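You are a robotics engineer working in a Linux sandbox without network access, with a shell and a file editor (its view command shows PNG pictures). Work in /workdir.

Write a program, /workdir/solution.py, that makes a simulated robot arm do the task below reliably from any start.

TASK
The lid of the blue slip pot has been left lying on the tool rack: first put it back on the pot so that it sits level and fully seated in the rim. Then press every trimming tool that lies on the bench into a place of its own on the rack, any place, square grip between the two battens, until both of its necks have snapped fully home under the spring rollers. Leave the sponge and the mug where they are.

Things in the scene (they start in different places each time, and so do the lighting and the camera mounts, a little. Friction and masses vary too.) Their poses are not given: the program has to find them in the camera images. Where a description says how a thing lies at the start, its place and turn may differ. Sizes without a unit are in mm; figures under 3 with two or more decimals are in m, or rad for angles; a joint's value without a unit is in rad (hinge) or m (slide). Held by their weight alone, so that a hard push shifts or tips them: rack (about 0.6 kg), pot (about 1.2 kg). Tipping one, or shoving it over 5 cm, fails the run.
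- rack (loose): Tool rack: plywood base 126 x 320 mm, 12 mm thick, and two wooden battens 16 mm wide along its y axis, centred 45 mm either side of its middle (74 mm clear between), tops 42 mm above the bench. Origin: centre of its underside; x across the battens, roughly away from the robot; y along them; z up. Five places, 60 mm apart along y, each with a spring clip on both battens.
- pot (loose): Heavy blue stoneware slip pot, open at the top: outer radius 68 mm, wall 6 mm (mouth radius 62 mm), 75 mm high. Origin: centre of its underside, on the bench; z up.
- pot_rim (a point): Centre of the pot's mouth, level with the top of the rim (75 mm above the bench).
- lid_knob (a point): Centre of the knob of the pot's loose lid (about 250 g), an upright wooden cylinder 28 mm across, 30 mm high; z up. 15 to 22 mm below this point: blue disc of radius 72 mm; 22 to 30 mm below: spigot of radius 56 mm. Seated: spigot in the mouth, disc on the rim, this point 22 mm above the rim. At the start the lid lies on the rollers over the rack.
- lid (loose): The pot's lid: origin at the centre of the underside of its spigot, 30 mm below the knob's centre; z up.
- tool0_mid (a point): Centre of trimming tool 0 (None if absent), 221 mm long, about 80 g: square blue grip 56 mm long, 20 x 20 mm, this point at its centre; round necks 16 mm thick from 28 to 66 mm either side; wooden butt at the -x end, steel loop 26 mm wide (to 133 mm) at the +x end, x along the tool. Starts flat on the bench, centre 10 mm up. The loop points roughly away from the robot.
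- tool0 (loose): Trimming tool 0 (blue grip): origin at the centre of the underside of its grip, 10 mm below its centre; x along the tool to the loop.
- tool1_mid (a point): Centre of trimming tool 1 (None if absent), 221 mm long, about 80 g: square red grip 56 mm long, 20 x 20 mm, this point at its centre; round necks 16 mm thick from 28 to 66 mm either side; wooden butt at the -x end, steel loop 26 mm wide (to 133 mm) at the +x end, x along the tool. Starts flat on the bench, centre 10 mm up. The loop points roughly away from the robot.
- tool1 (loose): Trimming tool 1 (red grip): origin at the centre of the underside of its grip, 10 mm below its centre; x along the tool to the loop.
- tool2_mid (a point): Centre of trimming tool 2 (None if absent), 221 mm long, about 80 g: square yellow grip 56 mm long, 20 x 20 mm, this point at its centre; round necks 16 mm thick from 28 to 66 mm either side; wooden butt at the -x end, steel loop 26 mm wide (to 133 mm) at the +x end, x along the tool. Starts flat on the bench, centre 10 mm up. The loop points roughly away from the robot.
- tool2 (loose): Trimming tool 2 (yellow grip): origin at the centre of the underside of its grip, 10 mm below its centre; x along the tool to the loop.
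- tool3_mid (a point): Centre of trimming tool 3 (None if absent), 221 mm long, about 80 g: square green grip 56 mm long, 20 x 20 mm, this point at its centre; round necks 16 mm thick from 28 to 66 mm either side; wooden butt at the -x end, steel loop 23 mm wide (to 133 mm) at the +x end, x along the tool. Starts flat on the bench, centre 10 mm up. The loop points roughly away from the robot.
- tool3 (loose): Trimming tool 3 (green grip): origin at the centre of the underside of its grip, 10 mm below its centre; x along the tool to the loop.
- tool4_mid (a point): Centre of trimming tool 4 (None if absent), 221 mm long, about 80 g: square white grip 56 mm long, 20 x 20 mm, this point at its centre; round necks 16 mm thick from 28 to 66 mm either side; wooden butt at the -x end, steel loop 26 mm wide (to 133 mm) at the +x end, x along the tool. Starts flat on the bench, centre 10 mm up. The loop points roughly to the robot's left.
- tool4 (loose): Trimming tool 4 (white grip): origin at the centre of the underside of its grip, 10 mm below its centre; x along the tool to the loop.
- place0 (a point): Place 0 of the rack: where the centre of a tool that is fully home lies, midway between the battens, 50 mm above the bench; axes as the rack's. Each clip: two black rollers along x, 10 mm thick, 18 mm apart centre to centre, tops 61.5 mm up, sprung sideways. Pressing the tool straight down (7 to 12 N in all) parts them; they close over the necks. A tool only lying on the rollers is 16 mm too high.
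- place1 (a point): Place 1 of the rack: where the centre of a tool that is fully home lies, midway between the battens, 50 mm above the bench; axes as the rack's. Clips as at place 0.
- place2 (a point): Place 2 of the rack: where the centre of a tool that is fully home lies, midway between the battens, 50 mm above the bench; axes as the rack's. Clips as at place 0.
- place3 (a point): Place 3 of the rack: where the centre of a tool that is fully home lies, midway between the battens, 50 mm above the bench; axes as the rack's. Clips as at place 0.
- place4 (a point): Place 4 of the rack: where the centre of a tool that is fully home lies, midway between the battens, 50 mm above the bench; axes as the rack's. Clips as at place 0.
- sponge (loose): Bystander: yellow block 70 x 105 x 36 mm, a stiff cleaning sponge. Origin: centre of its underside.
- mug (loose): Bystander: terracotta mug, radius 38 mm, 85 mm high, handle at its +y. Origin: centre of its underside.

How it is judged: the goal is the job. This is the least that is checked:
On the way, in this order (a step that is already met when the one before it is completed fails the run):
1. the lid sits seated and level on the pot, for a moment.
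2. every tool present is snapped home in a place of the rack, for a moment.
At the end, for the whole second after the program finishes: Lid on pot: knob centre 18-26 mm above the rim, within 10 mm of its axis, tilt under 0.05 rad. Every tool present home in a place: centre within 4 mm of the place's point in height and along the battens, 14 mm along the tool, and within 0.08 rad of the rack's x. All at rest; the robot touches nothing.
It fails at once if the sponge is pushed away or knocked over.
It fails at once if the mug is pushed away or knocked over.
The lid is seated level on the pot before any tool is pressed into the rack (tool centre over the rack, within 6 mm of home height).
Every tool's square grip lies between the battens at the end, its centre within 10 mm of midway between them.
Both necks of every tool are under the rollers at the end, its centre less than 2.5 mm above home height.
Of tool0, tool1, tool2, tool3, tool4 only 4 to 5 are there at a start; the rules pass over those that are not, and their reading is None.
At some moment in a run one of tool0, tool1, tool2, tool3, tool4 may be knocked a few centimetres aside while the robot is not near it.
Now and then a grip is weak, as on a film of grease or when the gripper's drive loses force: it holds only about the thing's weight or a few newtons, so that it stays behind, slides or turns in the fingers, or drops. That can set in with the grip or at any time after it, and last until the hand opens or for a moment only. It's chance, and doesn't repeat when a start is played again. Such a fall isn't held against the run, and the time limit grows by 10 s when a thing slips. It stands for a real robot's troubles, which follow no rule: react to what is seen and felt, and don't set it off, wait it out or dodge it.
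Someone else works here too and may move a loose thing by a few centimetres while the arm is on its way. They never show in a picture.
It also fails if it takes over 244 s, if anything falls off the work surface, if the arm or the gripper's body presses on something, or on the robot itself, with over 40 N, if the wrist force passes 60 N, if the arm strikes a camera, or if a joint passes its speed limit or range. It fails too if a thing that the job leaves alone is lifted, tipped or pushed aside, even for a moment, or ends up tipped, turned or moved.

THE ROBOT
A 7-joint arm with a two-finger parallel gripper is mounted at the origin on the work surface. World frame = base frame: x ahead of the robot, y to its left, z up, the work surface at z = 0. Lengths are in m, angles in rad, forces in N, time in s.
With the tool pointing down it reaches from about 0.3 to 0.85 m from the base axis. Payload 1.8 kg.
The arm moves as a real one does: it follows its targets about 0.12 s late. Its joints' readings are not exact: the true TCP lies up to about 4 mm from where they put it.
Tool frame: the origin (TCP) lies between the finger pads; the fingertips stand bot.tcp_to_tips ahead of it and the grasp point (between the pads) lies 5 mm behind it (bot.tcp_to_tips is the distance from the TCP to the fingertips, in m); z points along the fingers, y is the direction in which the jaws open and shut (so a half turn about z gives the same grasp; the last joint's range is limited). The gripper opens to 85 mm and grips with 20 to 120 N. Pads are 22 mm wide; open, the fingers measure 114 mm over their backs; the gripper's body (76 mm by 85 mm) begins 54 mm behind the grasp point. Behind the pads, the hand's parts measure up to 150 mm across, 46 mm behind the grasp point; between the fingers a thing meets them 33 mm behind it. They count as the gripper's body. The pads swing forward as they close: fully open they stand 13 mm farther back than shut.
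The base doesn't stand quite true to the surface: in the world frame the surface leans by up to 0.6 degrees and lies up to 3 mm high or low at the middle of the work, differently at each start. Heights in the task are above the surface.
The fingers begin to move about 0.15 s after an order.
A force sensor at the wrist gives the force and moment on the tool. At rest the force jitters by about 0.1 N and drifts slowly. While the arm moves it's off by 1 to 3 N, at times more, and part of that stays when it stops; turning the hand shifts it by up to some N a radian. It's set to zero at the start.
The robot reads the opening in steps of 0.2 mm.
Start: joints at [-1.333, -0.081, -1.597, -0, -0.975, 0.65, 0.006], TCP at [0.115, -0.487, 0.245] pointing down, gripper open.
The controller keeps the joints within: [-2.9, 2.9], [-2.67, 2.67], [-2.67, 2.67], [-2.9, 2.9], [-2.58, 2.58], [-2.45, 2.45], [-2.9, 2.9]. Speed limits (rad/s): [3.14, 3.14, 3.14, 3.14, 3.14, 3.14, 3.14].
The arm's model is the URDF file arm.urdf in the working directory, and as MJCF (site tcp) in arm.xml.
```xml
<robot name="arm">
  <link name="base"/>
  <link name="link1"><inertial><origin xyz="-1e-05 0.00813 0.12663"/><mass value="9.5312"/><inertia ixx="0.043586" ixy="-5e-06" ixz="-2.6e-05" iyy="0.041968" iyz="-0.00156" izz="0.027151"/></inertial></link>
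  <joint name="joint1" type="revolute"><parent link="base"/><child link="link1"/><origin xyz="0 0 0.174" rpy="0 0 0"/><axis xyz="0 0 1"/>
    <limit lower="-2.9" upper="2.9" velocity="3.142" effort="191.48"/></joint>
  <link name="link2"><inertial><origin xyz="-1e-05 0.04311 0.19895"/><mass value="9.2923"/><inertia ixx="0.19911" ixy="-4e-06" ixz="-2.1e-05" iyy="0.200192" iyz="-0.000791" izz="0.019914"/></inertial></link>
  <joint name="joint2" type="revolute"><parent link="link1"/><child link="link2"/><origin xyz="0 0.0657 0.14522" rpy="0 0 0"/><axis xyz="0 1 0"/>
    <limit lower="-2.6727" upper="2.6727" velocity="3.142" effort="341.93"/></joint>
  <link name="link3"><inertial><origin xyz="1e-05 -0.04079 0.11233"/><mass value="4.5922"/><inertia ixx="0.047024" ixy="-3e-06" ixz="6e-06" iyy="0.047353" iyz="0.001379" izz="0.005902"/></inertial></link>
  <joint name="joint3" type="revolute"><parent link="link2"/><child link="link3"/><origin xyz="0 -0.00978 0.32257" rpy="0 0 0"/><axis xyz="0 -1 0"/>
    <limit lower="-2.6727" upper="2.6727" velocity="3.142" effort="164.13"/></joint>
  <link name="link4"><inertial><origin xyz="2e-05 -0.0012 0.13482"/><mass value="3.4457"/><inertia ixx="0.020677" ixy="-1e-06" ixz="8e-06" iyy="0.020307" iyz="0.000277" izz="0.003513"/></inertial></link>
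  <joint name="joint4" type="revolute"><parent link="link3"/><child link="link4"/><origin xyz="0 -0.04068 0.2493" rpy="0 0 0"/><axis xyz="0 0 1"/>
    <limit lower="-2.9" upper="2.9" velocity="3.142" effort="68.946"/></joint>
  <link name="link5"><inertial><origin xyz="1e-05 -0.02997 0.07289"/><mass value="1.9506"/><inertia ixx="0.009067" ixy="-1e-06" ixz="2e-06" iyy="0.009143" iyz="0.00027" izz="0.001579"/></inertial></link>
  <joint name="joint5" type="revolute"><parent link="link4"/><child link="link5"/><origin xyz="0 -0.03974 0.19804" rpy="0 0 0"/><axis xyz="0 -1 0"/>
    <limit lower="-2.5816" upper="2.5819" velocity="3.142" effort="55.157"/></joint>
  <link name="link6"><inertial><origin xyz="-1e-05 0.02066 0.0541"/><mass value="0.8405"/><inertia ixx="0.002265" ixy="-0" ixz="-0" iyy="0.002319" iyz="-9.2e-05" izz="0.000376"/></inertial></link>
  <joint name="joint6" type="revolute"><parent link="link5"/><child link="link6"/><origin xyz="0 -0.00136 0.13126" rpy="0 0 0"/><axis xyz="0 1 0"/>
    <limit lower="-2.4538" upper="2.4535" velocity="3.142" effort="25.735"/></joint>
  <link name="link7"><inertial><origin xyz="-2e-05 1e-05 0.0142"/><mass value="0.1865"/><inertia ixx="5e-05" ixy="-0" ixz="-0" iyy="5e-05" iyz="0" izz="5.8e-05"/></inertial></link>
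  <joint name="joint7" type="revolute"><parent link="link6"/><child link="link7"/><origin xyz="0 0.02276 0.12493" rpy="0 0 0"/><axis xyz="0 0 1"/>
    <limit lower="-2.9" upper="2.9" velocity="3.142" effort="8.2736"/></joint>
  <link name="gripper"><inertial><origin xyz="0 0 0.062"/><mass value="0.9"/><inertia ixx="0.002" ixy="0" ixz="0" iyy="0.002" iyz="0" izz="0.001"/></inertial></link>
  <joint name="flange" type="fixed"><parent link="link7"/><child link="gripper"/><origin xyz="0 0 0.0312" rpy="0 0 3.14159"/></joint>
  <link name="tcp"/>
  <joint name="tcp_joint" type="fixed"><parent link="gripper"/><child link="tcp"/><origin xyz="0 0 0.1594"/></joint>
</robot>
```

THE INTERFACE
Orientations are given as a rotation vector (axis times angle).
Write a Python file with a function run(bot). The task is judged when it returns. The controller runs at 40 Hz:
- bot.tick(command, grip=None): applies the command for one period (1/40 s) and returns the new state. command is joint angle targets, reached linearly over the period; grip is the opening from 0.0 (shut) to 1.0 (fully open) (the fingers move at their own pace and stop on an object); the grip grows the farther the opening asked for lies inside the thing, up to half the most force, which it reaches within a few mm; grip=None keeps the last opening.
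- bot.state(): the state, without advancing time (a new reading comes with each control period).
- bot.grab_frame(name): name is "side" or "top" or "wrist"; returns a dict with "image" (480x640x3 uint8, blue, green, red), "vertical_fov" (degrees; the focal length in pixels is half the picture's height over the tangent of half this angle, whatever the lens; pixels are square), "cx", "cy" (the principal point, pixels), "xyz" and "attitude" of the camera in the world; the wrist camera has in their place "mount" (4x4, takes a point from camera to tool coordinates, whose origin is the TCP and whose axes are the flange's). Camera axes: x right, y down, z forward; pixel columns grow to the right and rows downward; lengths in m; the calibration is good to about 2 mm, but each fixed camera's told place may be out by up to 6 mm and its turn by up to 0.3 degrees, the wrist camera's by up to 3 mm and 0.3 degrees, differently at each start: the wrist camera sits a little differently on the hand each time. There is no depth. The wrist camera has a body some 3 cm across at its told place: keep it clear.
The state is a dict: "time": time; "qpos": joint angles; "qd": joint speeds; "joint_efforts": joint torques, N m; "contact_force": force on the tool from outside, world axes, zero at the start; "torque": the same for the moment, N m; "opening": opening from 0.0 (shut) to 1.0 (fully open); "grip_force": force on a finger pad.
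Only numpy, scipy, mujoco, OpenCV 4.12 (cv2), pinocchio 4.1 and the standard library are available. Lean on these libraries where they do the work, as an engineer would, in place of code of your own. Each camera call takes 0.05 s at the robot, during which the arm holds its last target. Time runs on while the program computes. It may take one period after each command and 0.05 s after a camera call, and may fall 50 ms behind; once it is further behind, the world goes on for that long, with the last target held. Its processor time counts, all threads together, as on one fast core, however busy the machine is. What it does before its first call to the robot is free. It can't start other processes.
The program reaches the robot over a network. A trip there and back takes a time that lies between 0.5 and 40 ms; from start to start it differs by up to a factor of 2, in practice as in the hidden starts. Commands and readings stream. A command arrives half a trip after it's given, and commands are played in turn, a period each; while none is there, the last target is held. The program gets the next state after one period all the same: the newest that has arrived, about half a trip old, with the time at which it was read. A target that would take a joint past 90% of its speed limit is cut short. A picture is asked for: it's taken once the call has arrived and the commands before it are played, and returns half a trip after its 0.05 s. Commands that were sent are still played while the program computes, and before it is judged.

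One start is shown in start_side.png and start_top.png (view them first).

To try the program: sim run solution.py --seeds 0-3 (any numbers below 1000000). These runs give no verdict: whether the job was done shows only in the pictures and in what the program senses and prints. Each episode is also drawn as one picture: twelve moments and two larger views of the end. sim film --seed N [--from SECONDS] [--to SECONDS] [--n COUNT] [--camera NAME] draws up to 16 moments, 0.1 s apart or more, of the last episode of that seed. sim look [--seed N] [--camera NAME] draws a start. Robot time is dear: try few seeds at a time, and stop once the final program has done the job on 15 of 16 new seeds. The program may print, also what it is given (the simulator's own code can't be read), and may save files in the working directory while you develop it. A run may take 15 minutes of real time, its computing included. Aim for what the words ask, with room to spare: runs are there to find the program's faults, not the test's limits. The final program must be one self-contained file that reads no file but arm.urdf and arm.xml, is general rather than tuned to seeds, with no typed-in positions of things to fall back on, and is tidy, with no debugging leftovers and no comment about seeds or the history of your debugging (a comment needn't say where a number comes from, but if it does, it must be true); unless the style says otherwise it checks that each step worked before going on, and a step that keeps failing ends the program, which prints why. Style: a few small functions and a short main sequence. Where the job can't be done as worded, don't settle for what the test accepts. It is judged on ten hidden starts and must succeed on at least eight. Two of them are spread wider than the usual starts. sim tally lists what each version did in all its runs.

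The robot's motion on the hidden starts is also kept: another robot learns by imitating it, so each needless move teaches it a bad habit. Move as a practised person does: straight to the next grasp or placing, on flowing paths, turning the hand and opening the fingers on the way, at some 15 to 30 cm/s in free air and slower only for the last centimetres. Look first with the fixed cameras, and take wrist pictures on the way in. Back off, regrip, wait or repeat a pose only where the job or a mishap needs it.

View /workdir/start_side.png

View /workdir/start_top.png

```bash
cd /workdir; ls -la; cat arm.xml; sim --help; nproc; python -V
```

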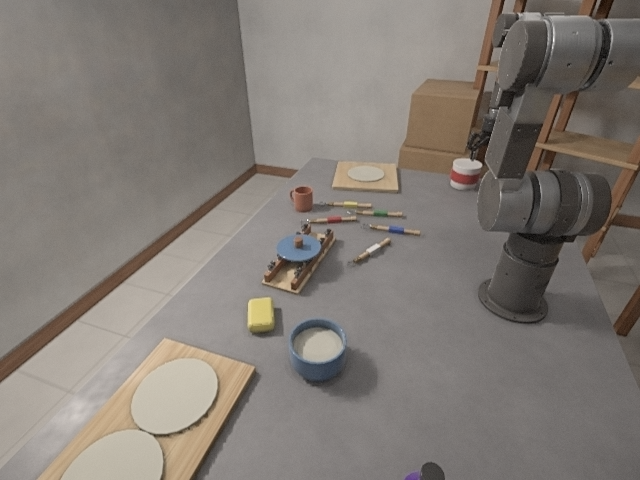

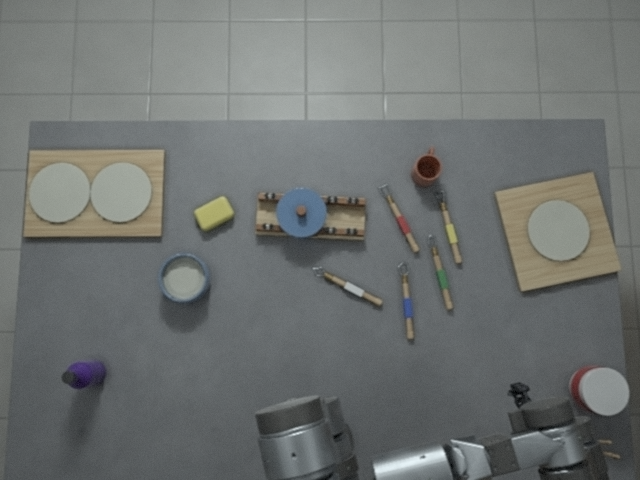

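```text
total 768
drwxr-xr-x  3 agent agent   4096 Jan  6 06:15 .
drwxr-xr-x 23 root  root    4096 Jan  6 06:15 ..
-rw-r--r--  1 agent agent   3495 Jan  1  1970 arm.urdf
-rw-r--r--  1 agent agent   2429 Jan  1  1970 arm.xml
drwxr-xr-x  2 agent agent   4096 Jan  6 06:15 pics
-rw-r--r--  1 agent agent 387808 Jan  1  1970 start_side.png
-rw-r--r--  1 agent agent 373276 Jan  1  1970 start_top.png
<mujoco model="arm">
  <compiler angle="radian" eulerseq="XYZ"/>
  <worldbody>
    <body name="link1" pos="0 0 0.174" euler="0 0 0">
      <joint name="joint1" axis="0 0 1" range="-2.9 2.9" armature="3.29"/>
      <inertial pos="-1e-05 0.00813 0.12663" mass="9.5312" fullinertia="0.043586 0.041968 0.027151 -5e-06 -2.6e-05 -0.00156"/>
      <body name="link2" pos="0 0.0657 0.14522" euler="0 0 0">
        <joint name="joint2" axis="0 1 0" range="-2.6727 2.6727" armature="8.61"/>
        <inertial pos="-1e-05 0.04311 0.19895" mass="9.2923" fullinertia="0.19911 0.200192 0.019914 -4e-06 -2.1e-05 -0.000791"/>
        <body name="link3" pos="0 -0.00978 0.32257" euler="0 0 0">
          <joint name="joint3" axis="0 -1 0" range="-2.6727 2.6727" armature="2.92"/>
          <inertial pos="1e-05 -0.04079 0.11233" mass="4.5922" fullinertia="0.047024 0.047353 0.005902 -3e-06 6e-06 0.001379"/>
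          <body name="link4" pos="0 -0.04068 0.2493" euler="0 0 0">
            <joint name="joint4" axis="0 0 1" range="-2.9 2.9" armature="0.562"/>
            <inertial pos="2e-05 -0.0012 0.13482" mass="3.4457" fullinertia="0.020677 0.020307 0.003513 -1e-06 8e-06 0.000277"/>
            <body name="link5" pos="0 -0.03974 0.19804" euler="0 0 0">
              <joint name="joint5" axis="0 -1 0" range="-2.5816 2.5819" armature="0.531"/>
              <inertial pos="1e-05 -0.02997 0.07289" mass="1.9506" fullinertia="0.009067 0.009143 0.001579 -1e-06 2e-06 0.00027"/>
              <body name="link6" pos="0 -0.00136 0.13126" euler="0 0 0">
                <joint name="joint6" axis="0 1 0" range="-2.4538 2.4535" armature="0.187"/>
                <inertial pos="-1e-05 0.02066 0.0541" mass="0.8405" fullinertia="0.002265 0.002319 0.000376 -0 -0 -9.2e-05"/>
                <body name="link7" pos="0 0.02276 0.12493" euler="0 0 0">
                  <joint name="joint7" axis="0 0 1" range="-2.9 2.9" armature="0.0186"/>
                  <inertial pos="-2e-05 1e-05 0.0142" mass="0.1865" fullinertia="5e-05 5e-05 5.8e-05 -0 -0 0"/>
                  <body name="gripper" pos="0 0 0.0312" euler="0 0 3.14159">
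                    <inertial pos="0 0 0.062" mass="0.9" diaginertia="0.002 0.002 0.001"/>
                    <site name="tcp" pos="0 0 0.1594"/>
                  </body>
                </body>
              </body>
            </body>
          </body>
        </body>
      </body>
    </body>
  </worldbody>
</mujoco>usage: sim [-h] {run,look,film,tally} ...

positional arguments:
  {run,look,film,tally}

options:
  -h, --help            show this help message and exit
4
Python 3.13.15
```

```bash
cd /workdir; for c in run look film tally; do sim $c --help; done; for s in 0 1 2 3 4 5; do sim look --seed $s --camera top; done; sim look --seed 0 --camera wrist; ls pics
```

```text
usage: sim run [-h] [--seeds SEEDS] [--film] program

positional arguments:
  program

options:
  -h, --help     show this help message and exit
  --seeds SEEDS
  --film
usage: sim look [-h] [--seed SEED] [--camera CAMERA]

options:
  -h, --help       show this help message and exit
  --seed SEED
  --camera CAMERA
usage: sim film [-h] [--seed SEED] [--from START] [--to STOP] [--n N]
                [--camera CAMERA]

options:
  -h, --help       show this help message and exit
  --seed SEED
  --from START
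  --to STOP
  --n N
  --camera CAMERA
usage: sim tally [-h] [program]

positional arguments:
  program

options:
  -h, --help  show this help message and exit
picture: /workdir/pics/look_1.png
picture: /workdir/pics/look_2.png
picture: /workdir/pics/look_3.png
picture: /workdir/pics/look_4.png
picture: /workdir/pics/look_5.png
picture: /workdir/pics/look_6.png
picture: /workdir/pics/look_7.png
look_1.png
look_2.png
look_3.png
look_4.png
look_5.png
look_6.png
look_7.png
```

```bash
cd /workdir; python -c "
import cv2,numpy as np
im=[cv2.imread(f'pics/look_{i}.png') for i in range(1,8)]
print([i.shape for i in im])
cv2.imwrite('m.png',np.vstack([np.hstack(im[:3]),np.hstack(im[3:6])]))"
```

View /workdir/m.png

View /workdir/pics/look_7.png

```text
[(480, 640, 3), (480, 640, 3), (480, 640, 3), (480, 640, 3), (480, 640, 3), (480, 640, 3), (480, 640, 3)]
```

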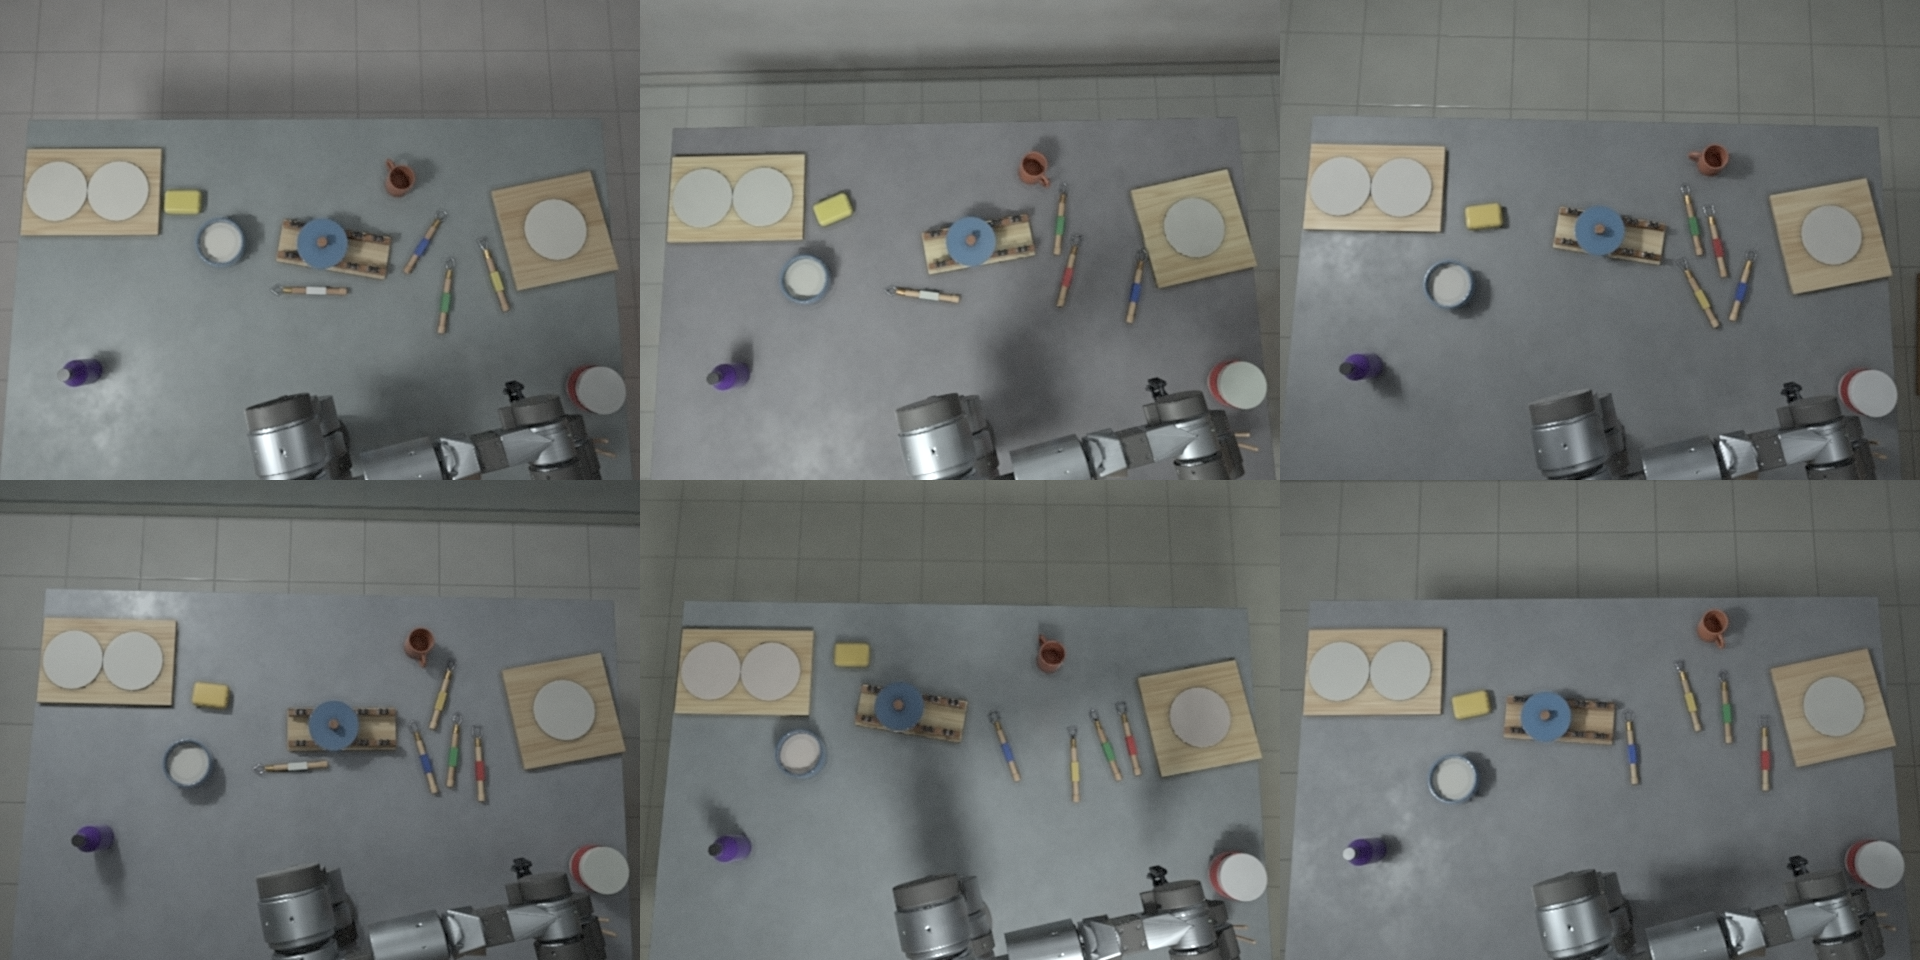

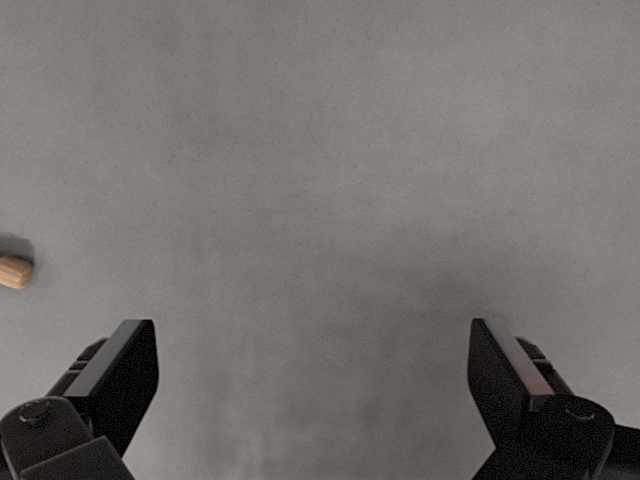

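```bash
cd /workdir; mkdir -p d; cat > p0.py <<'E'
import numpy as np, pickle, time
def run(bot):
    print(bot.state(), bot.tcp_to_tips, [a for a in dir(bot) if a[0]!='_'])
    out={}
    for n in ('top','side','wrist'):
        f=bot.grab_frame(n); out[n]=f
        print(n,{k:v for k,v in f.items() if k!='image'}, bot.state()['time'])
    pickle.dump(out,open('d/first_%d.pkl'%int(time.time()*1000),'wb'))
E
time sim run p0.py --seeds 0-1; ls d pics
```

```text
seed 0: ran (1.49 s)
  peaks (forces smoothed over 0.04 s; joint_speed as a share of its limit): {'wrist_N': 0.87, 'joint_speed': 0.01}
  printed:
    {'time': 0.0, 'qpos': array([-1.33281582e+00, -7.58113750e-02, -1.60907393e+00,  1.31738336e-03,
           -9.77335101e-01,  6.50422689e-01,  6.21016746e-03]), 'qd': array([-0.00138133,  0.01967182, -0.03317012,  0.00514902, -0.01035381,
            0.00987991,  0.00011866]), 'joint_efforts': array([-9.51736820e-02, -3.33089735e+01,  3.69609618e+01, -1.73999162e+00,
            2.15834619e+00,  2.28894006e-02,  5.75743552e-03]), 'contact_force': array([0., 0., 0.]), 'torque': array([-0.00377017, -0.00243869, -0.00567094]), 'grip_force': 0.0, 'opening': 1.0000585480093676} 0.014 ['PlanningError', 'grab_frame', 'state', 'tcp_to_tips', 'tick']
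    top {'vertical_fov': 42.58357393259751, 'cx': 314.85366608455433, 'cy': 233.3684090114923, 'xyz': array([ 0.2901012 , -0.00472257,  1.79249678]), 'attitude': array([-2.12230157,  2.1387932 , -0.17685771])} 0.0583
    side {'vertical_fov': 67.76006727137083, 'cx': 318.65866786245147, 'cy': 236.10645393232468, 'xyz': array([0.2619907 , 0.89220466, 0.72856583]), 'attitude': array([-0.48222986,  2.60692297, -1.37798886])} 0.1167
    wrist {'vertical_fov': 49.133728280848736, 'cx': 324.83543515800454, 'cy': 223.5385388808126, 'mount': array([[ 8.08570349e-04, -9.59053378e-01, -2.83224230e-01,
             7.24963357e-02],
           [ 9.99999639e-01,  7.01387898e-04,  4.79837563e-04,
             4.16702506e-03],
           [-2.61539788e-04, -2.83224516e-01,  9.59053599e-01,
            -1.28539633e-01],
           [ 0.00000000e+00,  0.00000000e+00,  0.00000000e+00,
             1.00000000e+00]])} 0.1833
seed 1: ran (1.48 s)
  peaks (forces smoothed over 0.04 s; joint_speed as a share of its limit): {'wrist_N': 0.79, 'joint_speed': 0.01}
  printed:
    {'time': 0.0, 'qpos': array([-1.33289965e+00, -7.57716808e-02, -1.60907605e+00,  1.27369382e-03,
           -9.77315364e-01,  6.50408972e-01,  6.19751117e-03]), 'qd': array([-0.00140799,  0.01997268, -0.03193283,  0.00588897, -0.0112047 ,
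            0.00718569,  0.00057447]), 'joint_efforts': array([ 2.57883631e-01, -3.35097360e+01,  3.69404034e+01, -1.67929890e+00,
            2.14211710e+00,  3.90493153e-02,  5.64863157e-03]), 'contact_force': array([0., 0., 0.]), 'torque': array([ 0.00559614, -0.0128037 ,  0.00378811]), 'grip_force': 0.0, 'opening': 1.0000585480093676} 0.014 ['PlanningError', 'grab_frame', 'state', 'tcp_to_tips', 'tick']
    top {'vertical_fov': 42.58357393259751, 'cx': 314.85366608455433, 'cy': 233.3684090114923, 'xyz': array([0.28729483, 0.01682026, 1.81323062]), 'attitude': array([-2.11074961,  2.15416484, -0.17517463])} 0.0583
    side {'vertical_fov': 67.76006727137083, 'cx': 318.65866786245147, 'cy': 236.10645393232468, 'xyz': array([0.26753107, 0.91097854, 0.73731108]), 'attitude': array([-0.42891251,  2.613584  , -1.36597691])} 0.125
    wrist {'vertical_fov': 49.133728280848736, 'cx': 324.83543515800454, 'cy': 223.5385388808126, 'mount': array([[ 8.08570349e-04, -9.59053378e-01, -2.83224230e-01,
             7.24963816e-02],
           [ 9.99999639e-01,  7.01387898e-04,  4.79837563e-04,
             4.16691717e-03],
           [-2.61539788e-04, -2.83224516e-01,  9.59053599e-01,
            -1.28540600e-01],
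           [ 0.00000000e+00,  0.00000000e+00,  0.00000000e+00,
             1.00000000e+00]])} 0.1833
2 run
d:
first_1799216183038.pkl
first_1799216183609.pkl

pics:
look_1.png
look_2.png
look_3.png
look_4.png
look_5.png
look_6.png
look_7.png

real	0m5.385s
user	0m0.045s
sys	0m0.008s
```

```bash
cd /workdir; python -c "
import cv2,numpy as np
im=[cv2.imread(f'pics/look_{i}.png') for i in (1,2,4,5)]
im=[cv2.resize(i[140:350,130:530],None,fx=2.4,fy=2.4,interpolation=cv2.INTER_CUBIC) for i in im]
cv2.imwrite('m.png',np.vstack([np.hstack(im[:2]),np.hstack(im[2:])]))"
cat > kin.py <<'E'
import numpy as np, mujoco
from scipy.spatial.transform import Rotation as Rot
m=mujoco.MjModel.from_xml_path('arm.xml'); d=mujoco.MjData(m)
def fk(q):
    d.qpos[:]=q; mujoco.mj_kinematics(m,d)
    T=np.eye(4); T[:3,:3]=d.site_xmat[0].reshape(3,3); T[:3,3]=d.site_xpos[0]; return T
Q0=np.array([-1.333,-0.081,-1.597,0,-0.975,0.65,0.006])
def down(yaw): 
    c,s=np.cos(yaw),np.sin(yaw); return np.array([[c,s,0],[s,-c,0],[0,0,-1.]])
def ik(p,yaw,q,n=3):
    q=q.copy(); J=np.zeros((6,7))
    for _ in range(n):
        T=fk(q); mujoco.mj_comPos(m,d); mujoco.mj_jacSite(m,d,J[:3],J[3:],0)
        e=np.r_[p-T[:3,3],Rot.from_matrix(down(yaw)@T[:3,:3].T).as_rotvec()]
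        A=np.vstack([J,[0,0,0,1,0,0,0],]) 
        A=np.vstack([J[:,:],[0,0,0,0,1,-1,0]])
        Jp=np.linalg.pinv(J); N=np.eye(7)-Jp@J
        q+=Jp@e+0.1*N@((Q0-q)*[0,1,1,1,1,1,0])
    return q
if __name__=='__main__':
    print(fk(Q0).round(3))
    for p in ([.3,-.3,.02],[.45,0,.02],[.6,0,.06],[.75,-.4,.02],[.4,.4,.1],[.6,0,.3],[.3,0,.02]):
        q=Q0
        p0=fk(Q0)[:3,3]
        for s in np.linspace(0,1,50): q=ik(p0+(p-p0)*s,0,q)
        print(p,q.round(2), d.xpos[3:8].round(2).tolist())
E
python kin.py
```

View /workdir/m.png

```text
[[ 0.23  -0.973  0.     0.115]
 [-0.973 -0.23  -0.001 -0.487]
 [ 0.001 -0.    -1.     0.245]
 [ 0.     0.     0.     1.   ]]
[0.3, -0.3, 0.02] [-0.78 -0.08 -2.06  0.   -0.84  0.31 -0.78] [[0.02, 0.06, 0.64], [0.16, -0.13, 0.54], [0.26, -0.29, 0.46], [0.28, -0.32, 0.34], [0.3, -0.3, 0.21]]
[0.45, 0, 0.02] [ 0.01 -0.   -2.    0.   -0.82  0.33  0.01] [[-0.0, 0.06, 0.64], [0.23, 0.02, 0.54], [0.41, -0.02, 0.46], [0.45, -0.02, 0.34], [0.45, -0.0, 0.21]]
[0.6, 0, 0.06] [ 0.01  0.34 -1.53  0.   -0.74  0.52  0.01] [[0.11, 0.06, 0.62], [0.35, 0.02, 0.55], [0.53, -0.02, 0.49], [0.6, -0.02, 0.38], [0.6, -0.0, 0.25]]
[0.75, -0.4, 0.02] [-0.49  1.14 -0.54  0.   -0.43  1.03 -0.49] [[0.29, -0.09, 0.45], [0.49, -0.24, 0.43], [0.64, -0.37, 0.4], [0.74, -0.42, 0.34], [0.75, -0.4, 0.21]]
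[0.4, 0.4, 0.1] [ 0.79  0.2  -1.61  0.   -0.8   0.53  0.79] [[0.01, 0.09, 0.64], [0.21, 0.23, 0.58], [0.37, 0.34, 0.53], [0.42, 0.38, 0.42], [0.4, 0.4, 0.29]]
[0.6, 0, 0.3] [ 0.01  0.19 -1.23  0.   -0.88  0.84  0.01] [[0.06, 0.06, 0.64], [0.31, 0.02, 0.67], [0.5, -0.02, 0.7], [0.6, -0.02, 0.62], [0.6, -0.0, 0.49]]
[0.3, 0, 0.02] [ 0.01 -0.49 -2.38  0.   -1.05  0.2   0.01] [[-0.15, 0.05, 0.6], [0.09, 0.02, 0.53], [0.27, -0.02, 0.46], [0.3, -0.02, 0.34], [0.3, -0.0, 0.21]]
```

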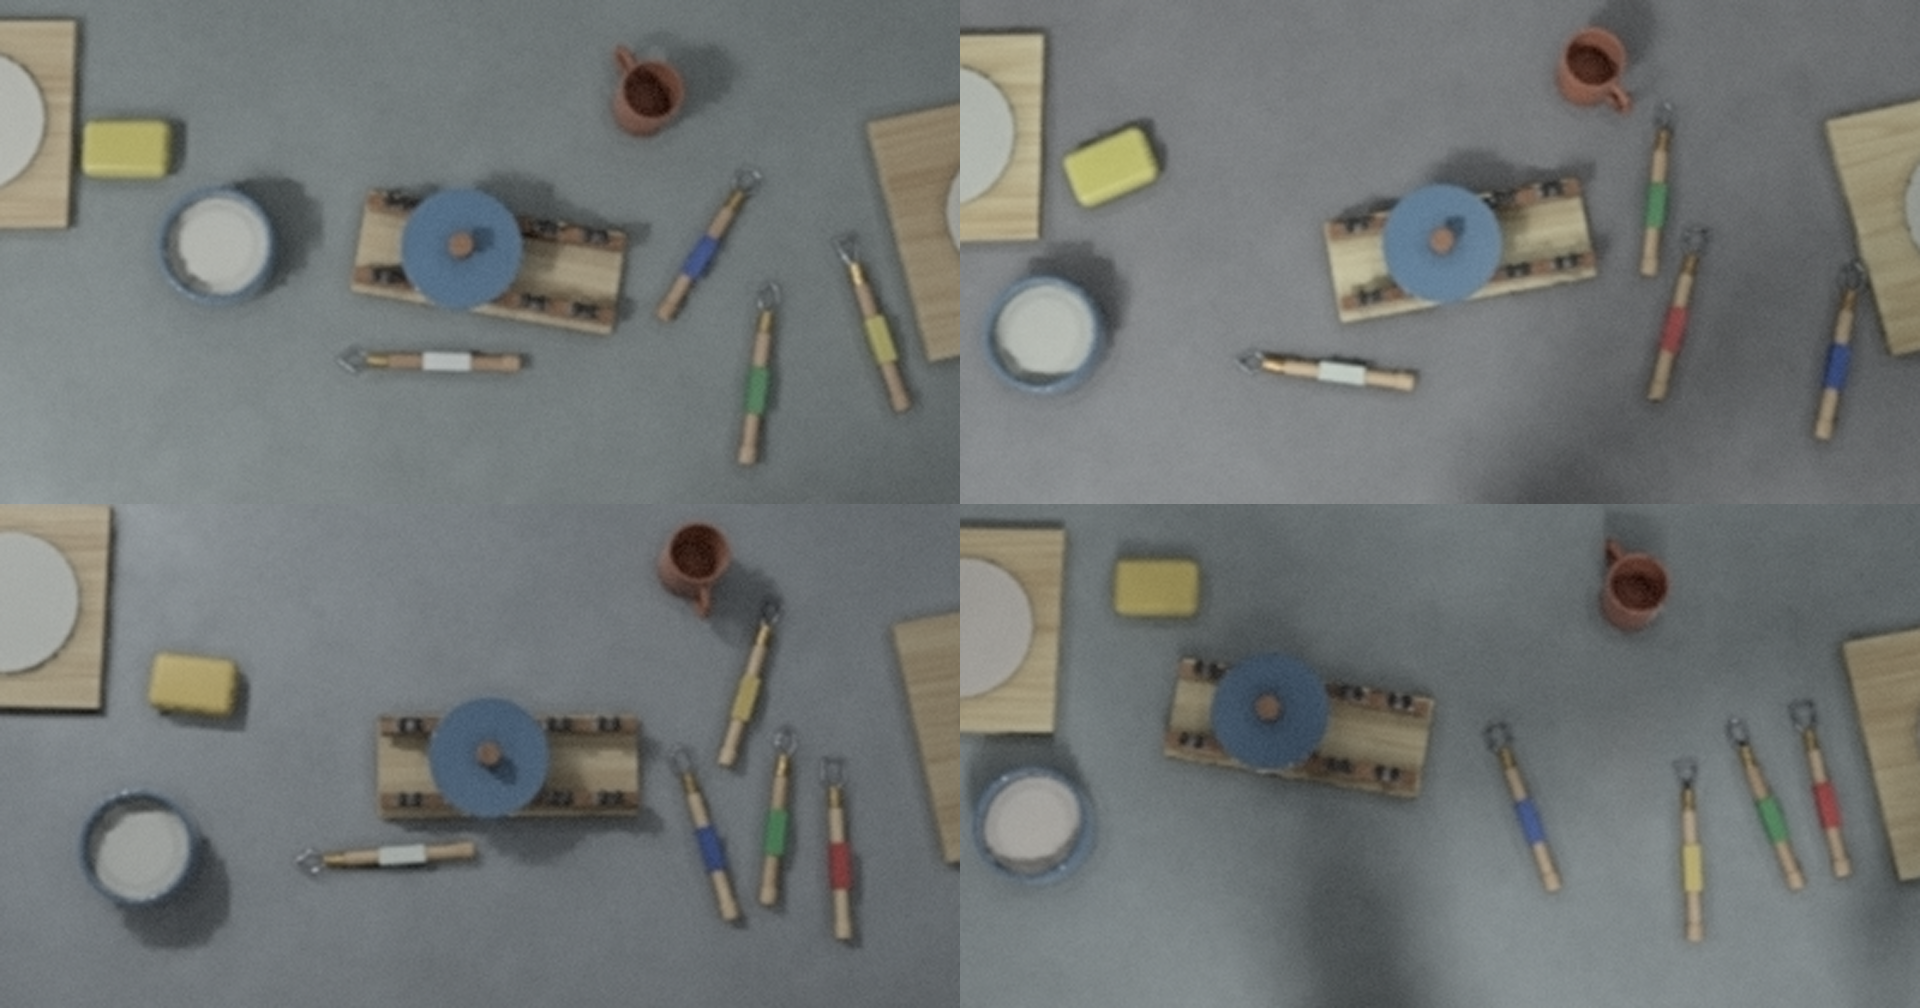

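```bash
cd /workdir; cat > base.py <<'E'
import numpy as np, mujoco, pickle, cv2
from scipy.spatial.transform import Rotation as Rot
m=mujoco.MjModel.from_xml_path('arm.xml'); d=mujoco.MjData(m)
def fk(q):
    d.qpos[:]=q; mujoco.mj_kinematics(m,d)
    T=np.eye(4); T[:3,:3]=d.site_xmat[0].reshape(3,3); T[:3,3]=d.site_xpos[0]; return T
Q0=np.array([-1.333,-0.081,-1.597,0,-0.975,0.65,0.006])
def down(yaw): 
    c,s=np.cos(yaw),np.sin(yaw); return np.array([[c,s,0],[s,-c,0],[0,0,-1.]])
def ik(p,yaw,q,n=2):
    q=q.copy(); J=np.zeros((6,7))
    for _ in range(n):
        T=fk(q); mujoco.mj_comPos(m,d); mujoco.mj_jacSite(m,d,J[:3],J[3:],0)
        e=np.r_[p-T[:3,3],Rot.from_matrix(down(yaw)@T[:3,:3].T).as_rotvec()]
        Jp=np.linalg.pinv(J); N=np.eye(7)-Jp@J
        q+=Jp@e+0.02*N@((Q0-q)*[0,1,1,1,1,1,0])
    return q
class P:
    def __init__(s,bot):
        s.bot=bot; s.q=Q0.copy(); T=fk(Q0); s.x=np.r_[T[:3,3],np.arctan2(T[1,0],T[0,0])]; s.log=[]; s.pics=[]; s.g=1.
    def tick(s):
        s.q=ik(s.x[:3],s.x[3],s.q); st=s.bot.tick(s.q,s.g); s.log.append((s.x.copy(),s.q.copy(),st)); s.st=st; return st
    def pic(s,tag,n='wrist'):
        a=s.bot.state(); f=s.bot.grab_frame(n); b=s.bot.state(); s.pics.append(dict(f,tag=tag,name=n,a=a,b=b,i=len(s.log)))
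    def go(s,x,T=None,snap=(),stop=None):
        x=np.array(x,float); x0=s.x.copy(); T=T or max(.5,np.linalg.norm((x-x0)*[1,1,1,.15])/.2); n=int(T*40)
        for i in range(1,n+1):
            u=i/n; s.x=x0+(x-x0)*(u**3*(10-15*u+6*u*u) if stop is None else u); st=s.tick()
            if i in snap: s.pic('mv')
            if stop and stop(st): return
    def wait(s,T):
        for i in range(int(T*40)): s.tick()
    def save(s,n): pickle.dump((s.log,s.pics),open(n,'wb'))
E
python - <<'E'
from base import *
import glob
f=pickle.load(open(sorted(glob.glob('d/first*'))[0],'rb'))['top']
F=240/np.tan(np.radians(f['vertical_fov']/2)); R=Rot.from_rotvec(f['attitude']).as_matrix()
def w(u,v,z):
    u=130+(u+.5)/2.4-.5; v=140+(v+.5)/2.4-.5
    r=R@[(u-f['cx'])/F,(v-f['cy'])/F,1]; return (f['xyz']+r*(z-f['xyz'][2])/r[2]).round(4)
print('knob',w(461,244,.106),'pot',w(217,245,.075),'blue',w(703,256,.02),w(665,317,.01),w(748,180,.01),'green',w(757,389,.02),'white',w(446,361,.02),'yel',w(880,340,.02))
print(w(370,190,.03),w(628,230,.03),w(612,332,.012),w(352,292,.012))
E
```

```text
knob [ 0.5571 -0.0173  0.106 ] pot [0.5631 0.2697 0.075 ] blue [ 0.5536 -0.311   0.02  ] [ 0.4809 -0.264   0.01  ] [ 0.649  -0.3714  0.01  ] green [ 0.3927 -0.3694  0.02  ] white [0.429  0.0013 0.02  ] yel [ 0.4501 -0.5192  0.02  ]
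[0.6364 0.0921 0.03  ] [ 0.5846 -0.2199  0.03  ] [ 0.463  -0.1992  0.012 ] [0.5141 0.1147 0.012 ]
```

```bash
cd /workdir; cat > p1.py <<'E'
exec(open('base.py').read())
def run(bot):
    p=P(bot); p.pic('top','top'); p.pic('side','side'); p.wait(.6); p.pic('start')
    def look(x,tag): p.go(x); p.wait(.5); p.pic(tag)
    look([.45,-.519,.12,.3],'yel')
    look([.429,0,.12,1.57],'white')
    look([.553,-.311,.2,-.57],'blue20')
    look([.553,-.311,.1,-.57],'blue10')
    p.go([.553,-.211,.1,-.57],.8); p.go([.553,-.411,.1,-.57],1.2,snap=(20,28)); 
    look([.563,.27,.22,0],'pot')
    look([.557,-.017,.25,0],'lid25')
    look([.557,-.017,.17,0],'lid17')
    p.save('d/p1.pkl')
E
sim run p1.py --seeds 0; cat > show.py <<'E'
import pickle,sys,cv2,numpy as np
log,pics=pickle.load(open(sys.argv[1],'rb'))
idx=eval(sys.argv[2]) if len(sys.argv)>2 else range(len(pics))
im=[]
for i in idx:
    a=pics[i]['image'].copy(); cv2.putText(a,f"{i} {pics[i]['tag']}",(5,20),0,.6,(0,255,255),2); im.append(a)
while len(im)%3: im.append(im[0]*0)
cv2.imwrite('m.png',np.vstack([np.hstack(im[i:i+3]) for i in range(0,len(im),3)]))
E
python show.py d/p1.pkl "range(3,12)"
```

View /workdir/m.png

```text
seed 0: ran (21.34 s)
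  peaks (forces smoothed over 0.04 s; joint_speed as a share of its limit): {'wrist_N': 3.38, 'joint_speed': 0.41}
seed 0 drawn, picture: /workdir/pics/film_3_0.png
1 run
```

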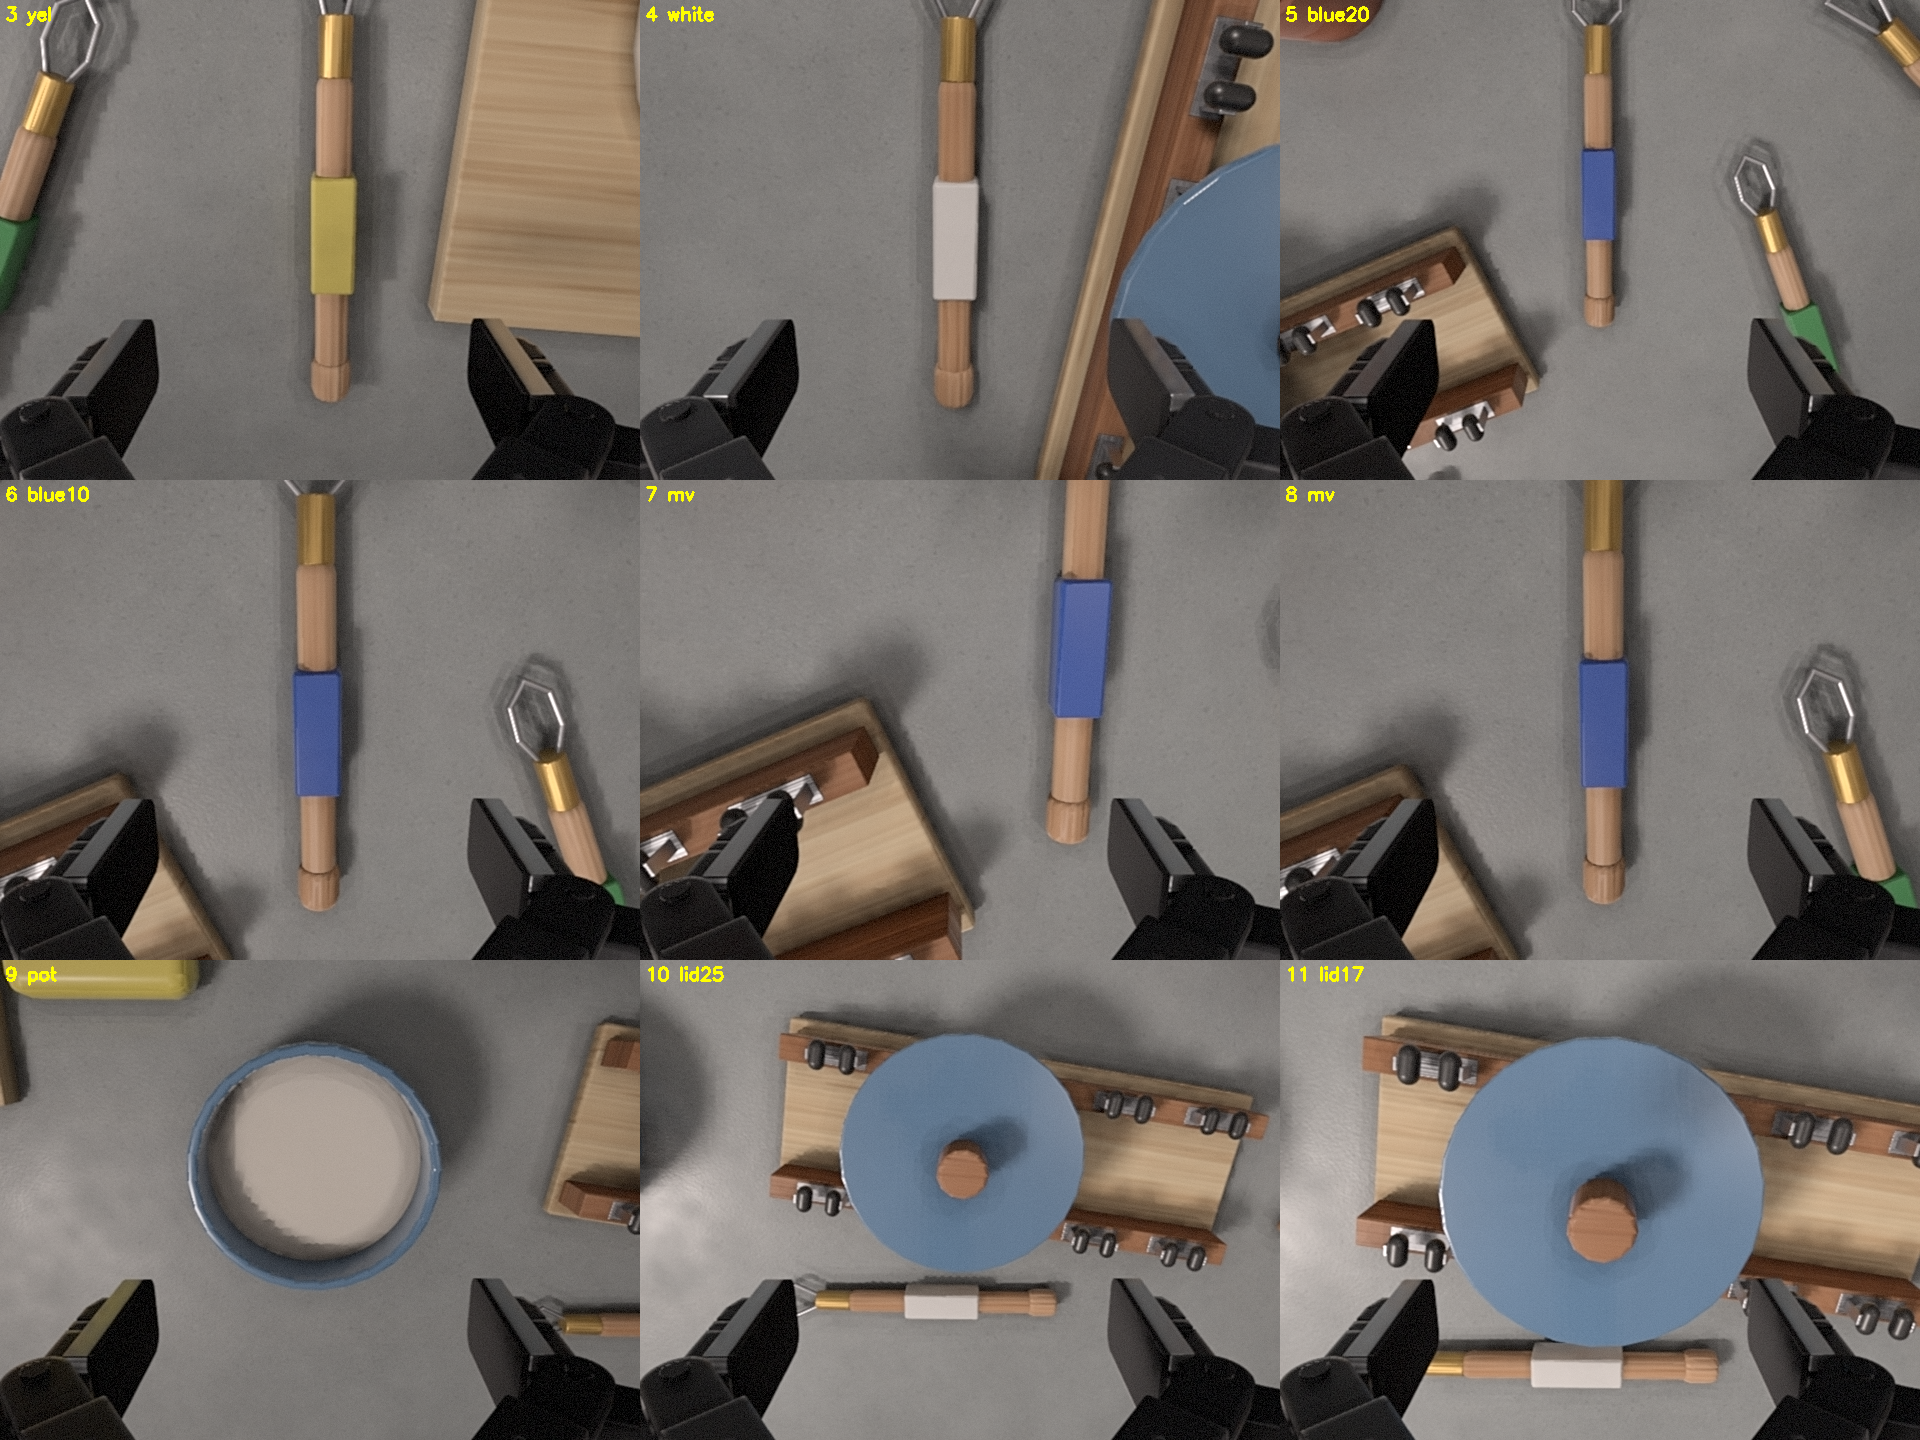

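```bash
cd /workdir; cat > a1.py <<'E'
from base import *
np.set_printoptions(precision=4,suppress=True,linewidth=170)
log,pics=pickle.load(open('d/p1.pkl','rb'))
for i in list(range(0,30,3))+[p['i']-1 for p in pics[3:]]:
    x,q,s=log[i]; print(i,round(s['time'],3),(fk(s['qpos'])[:3,3]-x[:3])*1000,(s['qpos']-q),s['contact_force'])
i=pics[7]['i']
for x,q,s in log[i-6:i+18]: print(round(s['time'],4),x[1].round(4),fk(s['qpos'])[1,3].round(4),s['qd'][0].round(3),s['contact_force'])
for p in pics[5:9]:
    h=cv2.cvtColor(p['image'],cv2.COLOR_BGR2HSV); mk=cv2.inRange(h,(108,110,60),(125,255,255)); v,u=np.nonzero(mk)
    F=240/np.tan(np.radians(p['vertical_fov']/2))
    for k in 'ab':
        T=fk(p[k]['qpos'])@p['mount']; r=T[:3,:3]@np.array([(u-p['cx'])/F,(v-p['cy'])/F,np.ones(len(u))]); w=T[:3,3,None]+r*(.02-T[2,3])/r[2]
        print(p['tag'],k,p[k]['time'],w.mean(1),T[:3,3])
E
python a1.py
```

```text
0 0.142 [-0.7735  5.9215 -8.5729] [ 0.0002  0.0042 -0.012   0.0012 -0.0021 -0.0002  0.0002] [ 0.0972 -0.238   0.3953]
3 0.217 [-0.8956  6.7211 -9.578 ] [ 0.0002  0.0049 -0.0132  0.0014 -0.0025  0.      0.0002] [-0.4432  0.465  -0.8569]
6 0.292 [-0.8644  6.4095 -9.2147] [ 0.0002  0.0047 -0.0128  0.0013 -0.0023 -0.0001  0.0002] [-0.1234 -0.5049 -0.5033]
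9 0.367 [-0.6521  5.7098 -8.2457] [ 0.0002  0.0048 -0.0109  0.0014 -0.0024 -0.      0.0002] [-0.4095  0.2932 -0.2703]
12 0.442 [-0.4381  4.6303 -6.7669] [ 0.0002  0.0047 -0.0081  0.0013 -0.0024  0.      0.0002] [-0.2017  0.0186 -0.3468]
15 0.517 [-0.1025  3.3533 -4.7014] [ 0.0002  0.0037 -0.0051  0.0013 -0.0023 -0.      0.0002] [-0.1016  0.2178 -0.7189]
18 0.592 [ 0.1228  2.3847 -2.9651] [ 0.0002  0.0024 -0.003   0.0013 -0.0022  0.      0.0002] [-0.4659  0.5104 -0.9351]
21 0.667 [ 0.3415  1.4859 -1.8074] [ 0.0002  0.0015 -0.0018  0.0013 -0.0013 -0.      0.0002] [-0.061   0.1993 -0.1279]
24 0.808 [ 0.4892  0.8322 -0.7923] [ 0.0002  0.0005 -0.0008  0.0013 -0.0008  0.      0.0002] [-0.028   0.3575 -0.4743]
27 0.883 [-0.068   0.587  -0.4083] [-0.0004  0.     -0.0006  0.0006 -0.0007  0.0001  0.0011] [-0.2118  0.1862 -0.2996]
130 3.458 [-0.2228 -0.1958 -0.058 ] [-0.0004 -0.0002 -0.0004 -0.      0.0004 -0.0001 -0.0001] [-1.5915 -0.7122 -0.4791]
260 6.775 [ 0.1127 -0.1212  0.2167] [-0.0003 -0.0006  0.     -0.     -0.0008 -0.001  -0.    ] [-0.8463 -1.9265 -0.3018]
374 9.683 [-0.3343  0.2793 -1.2099] [ 0.0001  0.0016 -0.0003 -0.     -0.0002  0.0001 -0.    ] [-0.908  -0.2322 -0.4023]
414 10.75 [ 1.8696 -1.0748  2.186 ] [-0.     -0.0018  0.0016 -0.      0.0027  0.0007  0.    ] [-1.3752 -0.1514 -0.0914]
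466 12.117 [-1.264  34.6071 -0.5772] [ 0.0502 -0.0394 -0.0465  0.0002 -0.0151 -0.0195  0.0473] [-0.4215  0.3204 -0.0795]
474 12.375 [-0.707  39.958  -0.5437] [ 0.0536 -0.0518 -0.0629  0.     -0.0187 -0.0262  0.0503] [-0.9482  1.3075 -0.7498]
653 16.917 [ 0.0492 -0.2124  0.0019] [-0.0001 -0.0001 -0.     -0.0003 -0.0001 -0.0001  0.    ] [-1.2436 -0.5704 -0.4868]
730 18.908 [-0.1829  0.2598  0.0758] [ 0.0007 -0.001  -0.0009 -0.0003  0.0001 -0.0002 -0.    ] [-0.9372 -0.6538 -0.1663]
770 19.967 [0.3912 0.0573 1.0559] [-0.     -0.0008  0.0012  0.0002 -0.0004  0.0004 -0.    ] [-1.8012 -0.5726 -0.3514]
11.9917 -0.247 -0.2217 -0.225 [-0.7238  0.8268 -0.6499]
12.0167 -0.253 -0.2253 -0.252 [-1.7814  0.1469 -1.0746]
12.0417 -0.2593 -0.2294 -0.278 [-1.9055  1.0983 -0.7837]
12.0667 -0.266 -0.2343 -0.308 [-0.8434  0.9909 -0.6702]
12.0917 -0.2731 -0.2398 -0.335 [-0.2698  1.128  -0.7327]
12.1167 -0.2803 -0.2457 -0.36 [-0.4215  0.3204 -0.0795]
12.2 -0.2878 -0.2673 -0.362 [-0.5443 -1.8065  1.172 ]
12.225 -0.2954 -0.2731 -0.296 [-0.227  -2.8621  0.4593]
12.25 -0.3032 -0.2772 -0.218 [-1.4702 -1.1737 -0.6629]
12.275 -0.311 -0.28 -0.185 [-2.5366  1.3606 -0.7204]
12.3 -0.3188 -0.2831 -0.217 [-1.7846  2.8388 -0.9042]
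12.325 -0.3266 -0.2877 -0.298 [-0.9624  3.7642 -0.3333]
12.35 -0.3342 -0.2941 -0.381 [ 0.0972  3.2584 -0.5927]
12.375 -0.3417 -0.3017 -0.433 [-0.9482  1.3075 -0.7498]
12.4667 -0.3489 -0.3303 -0.342 [-0.9229 -1.2498  0.572 ]
12.4917 -0.356 -0.3357 -0.256 [-0.8649 -2.1732 -0.4002]
12.5167 -0.3627 -0.3391 -0.172 [-1.8106 -1.2338 -1.0794]
12.5417 -0.369 -0.3412 -0.137 [-2.2643  1.2787 -0.4832]
12.5667 -0.375 -0.3438 -0.162 [-1.5756  3.7463 -0.559 ]
12.5917 -0.3806 -0.3479 -0.231 [-0.8601  3.4204 -0.4148]
12.6167 -0.3857 -0.3535 -0.3 [-1.0273  2.4209  0.5425]
12.6417 -0.3903 -0.3602 -0.338 [-1.007   1.2871  0.3254]
12.6667 -0.3944 -0.3671 -0.337 [-1.6666 -0.8851 -0.3908]
12.6917 -0.3981 -0.3735 -0.308 [-1.4406 -1.3086 -0.0153]
blue20 a 9.6833 [ 0.5527 -0.3115  0.02  ] [ 0.6117 -0.3535  0.3272]
blue20 b 9.75 [ 0.5528 -0.3116  0.02  ] [ 0.6117 -0.3535  0.3272]
blue10 a 10.75 [ 0.5529 -0.3124  0.02  ] [ 0.613  -0.3544  0.2311]
blue10 b 10.8167 [ 0.5528 -0.3124  0.02  ] [ 0.6129 -0.3543  0.2305]
mv a 12.1167 [ 0.5509 -0.3055  0.02  ] [ 0.6109 -0.2883  0.2278]
mv b 12.175 [ 0.5512 -0.3206  0.02  ] [ 0.6111 -0.3033  0.2279]
mv a 12.375 [ 0.5527 -0.3068  0.02  ] [ 0.6116 -0.3444  0.2277]
mv b 12.4417 [ 0.5529 -0.3283  0.02  ] [ 0.6113 -0.3658  0.228 ]
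```

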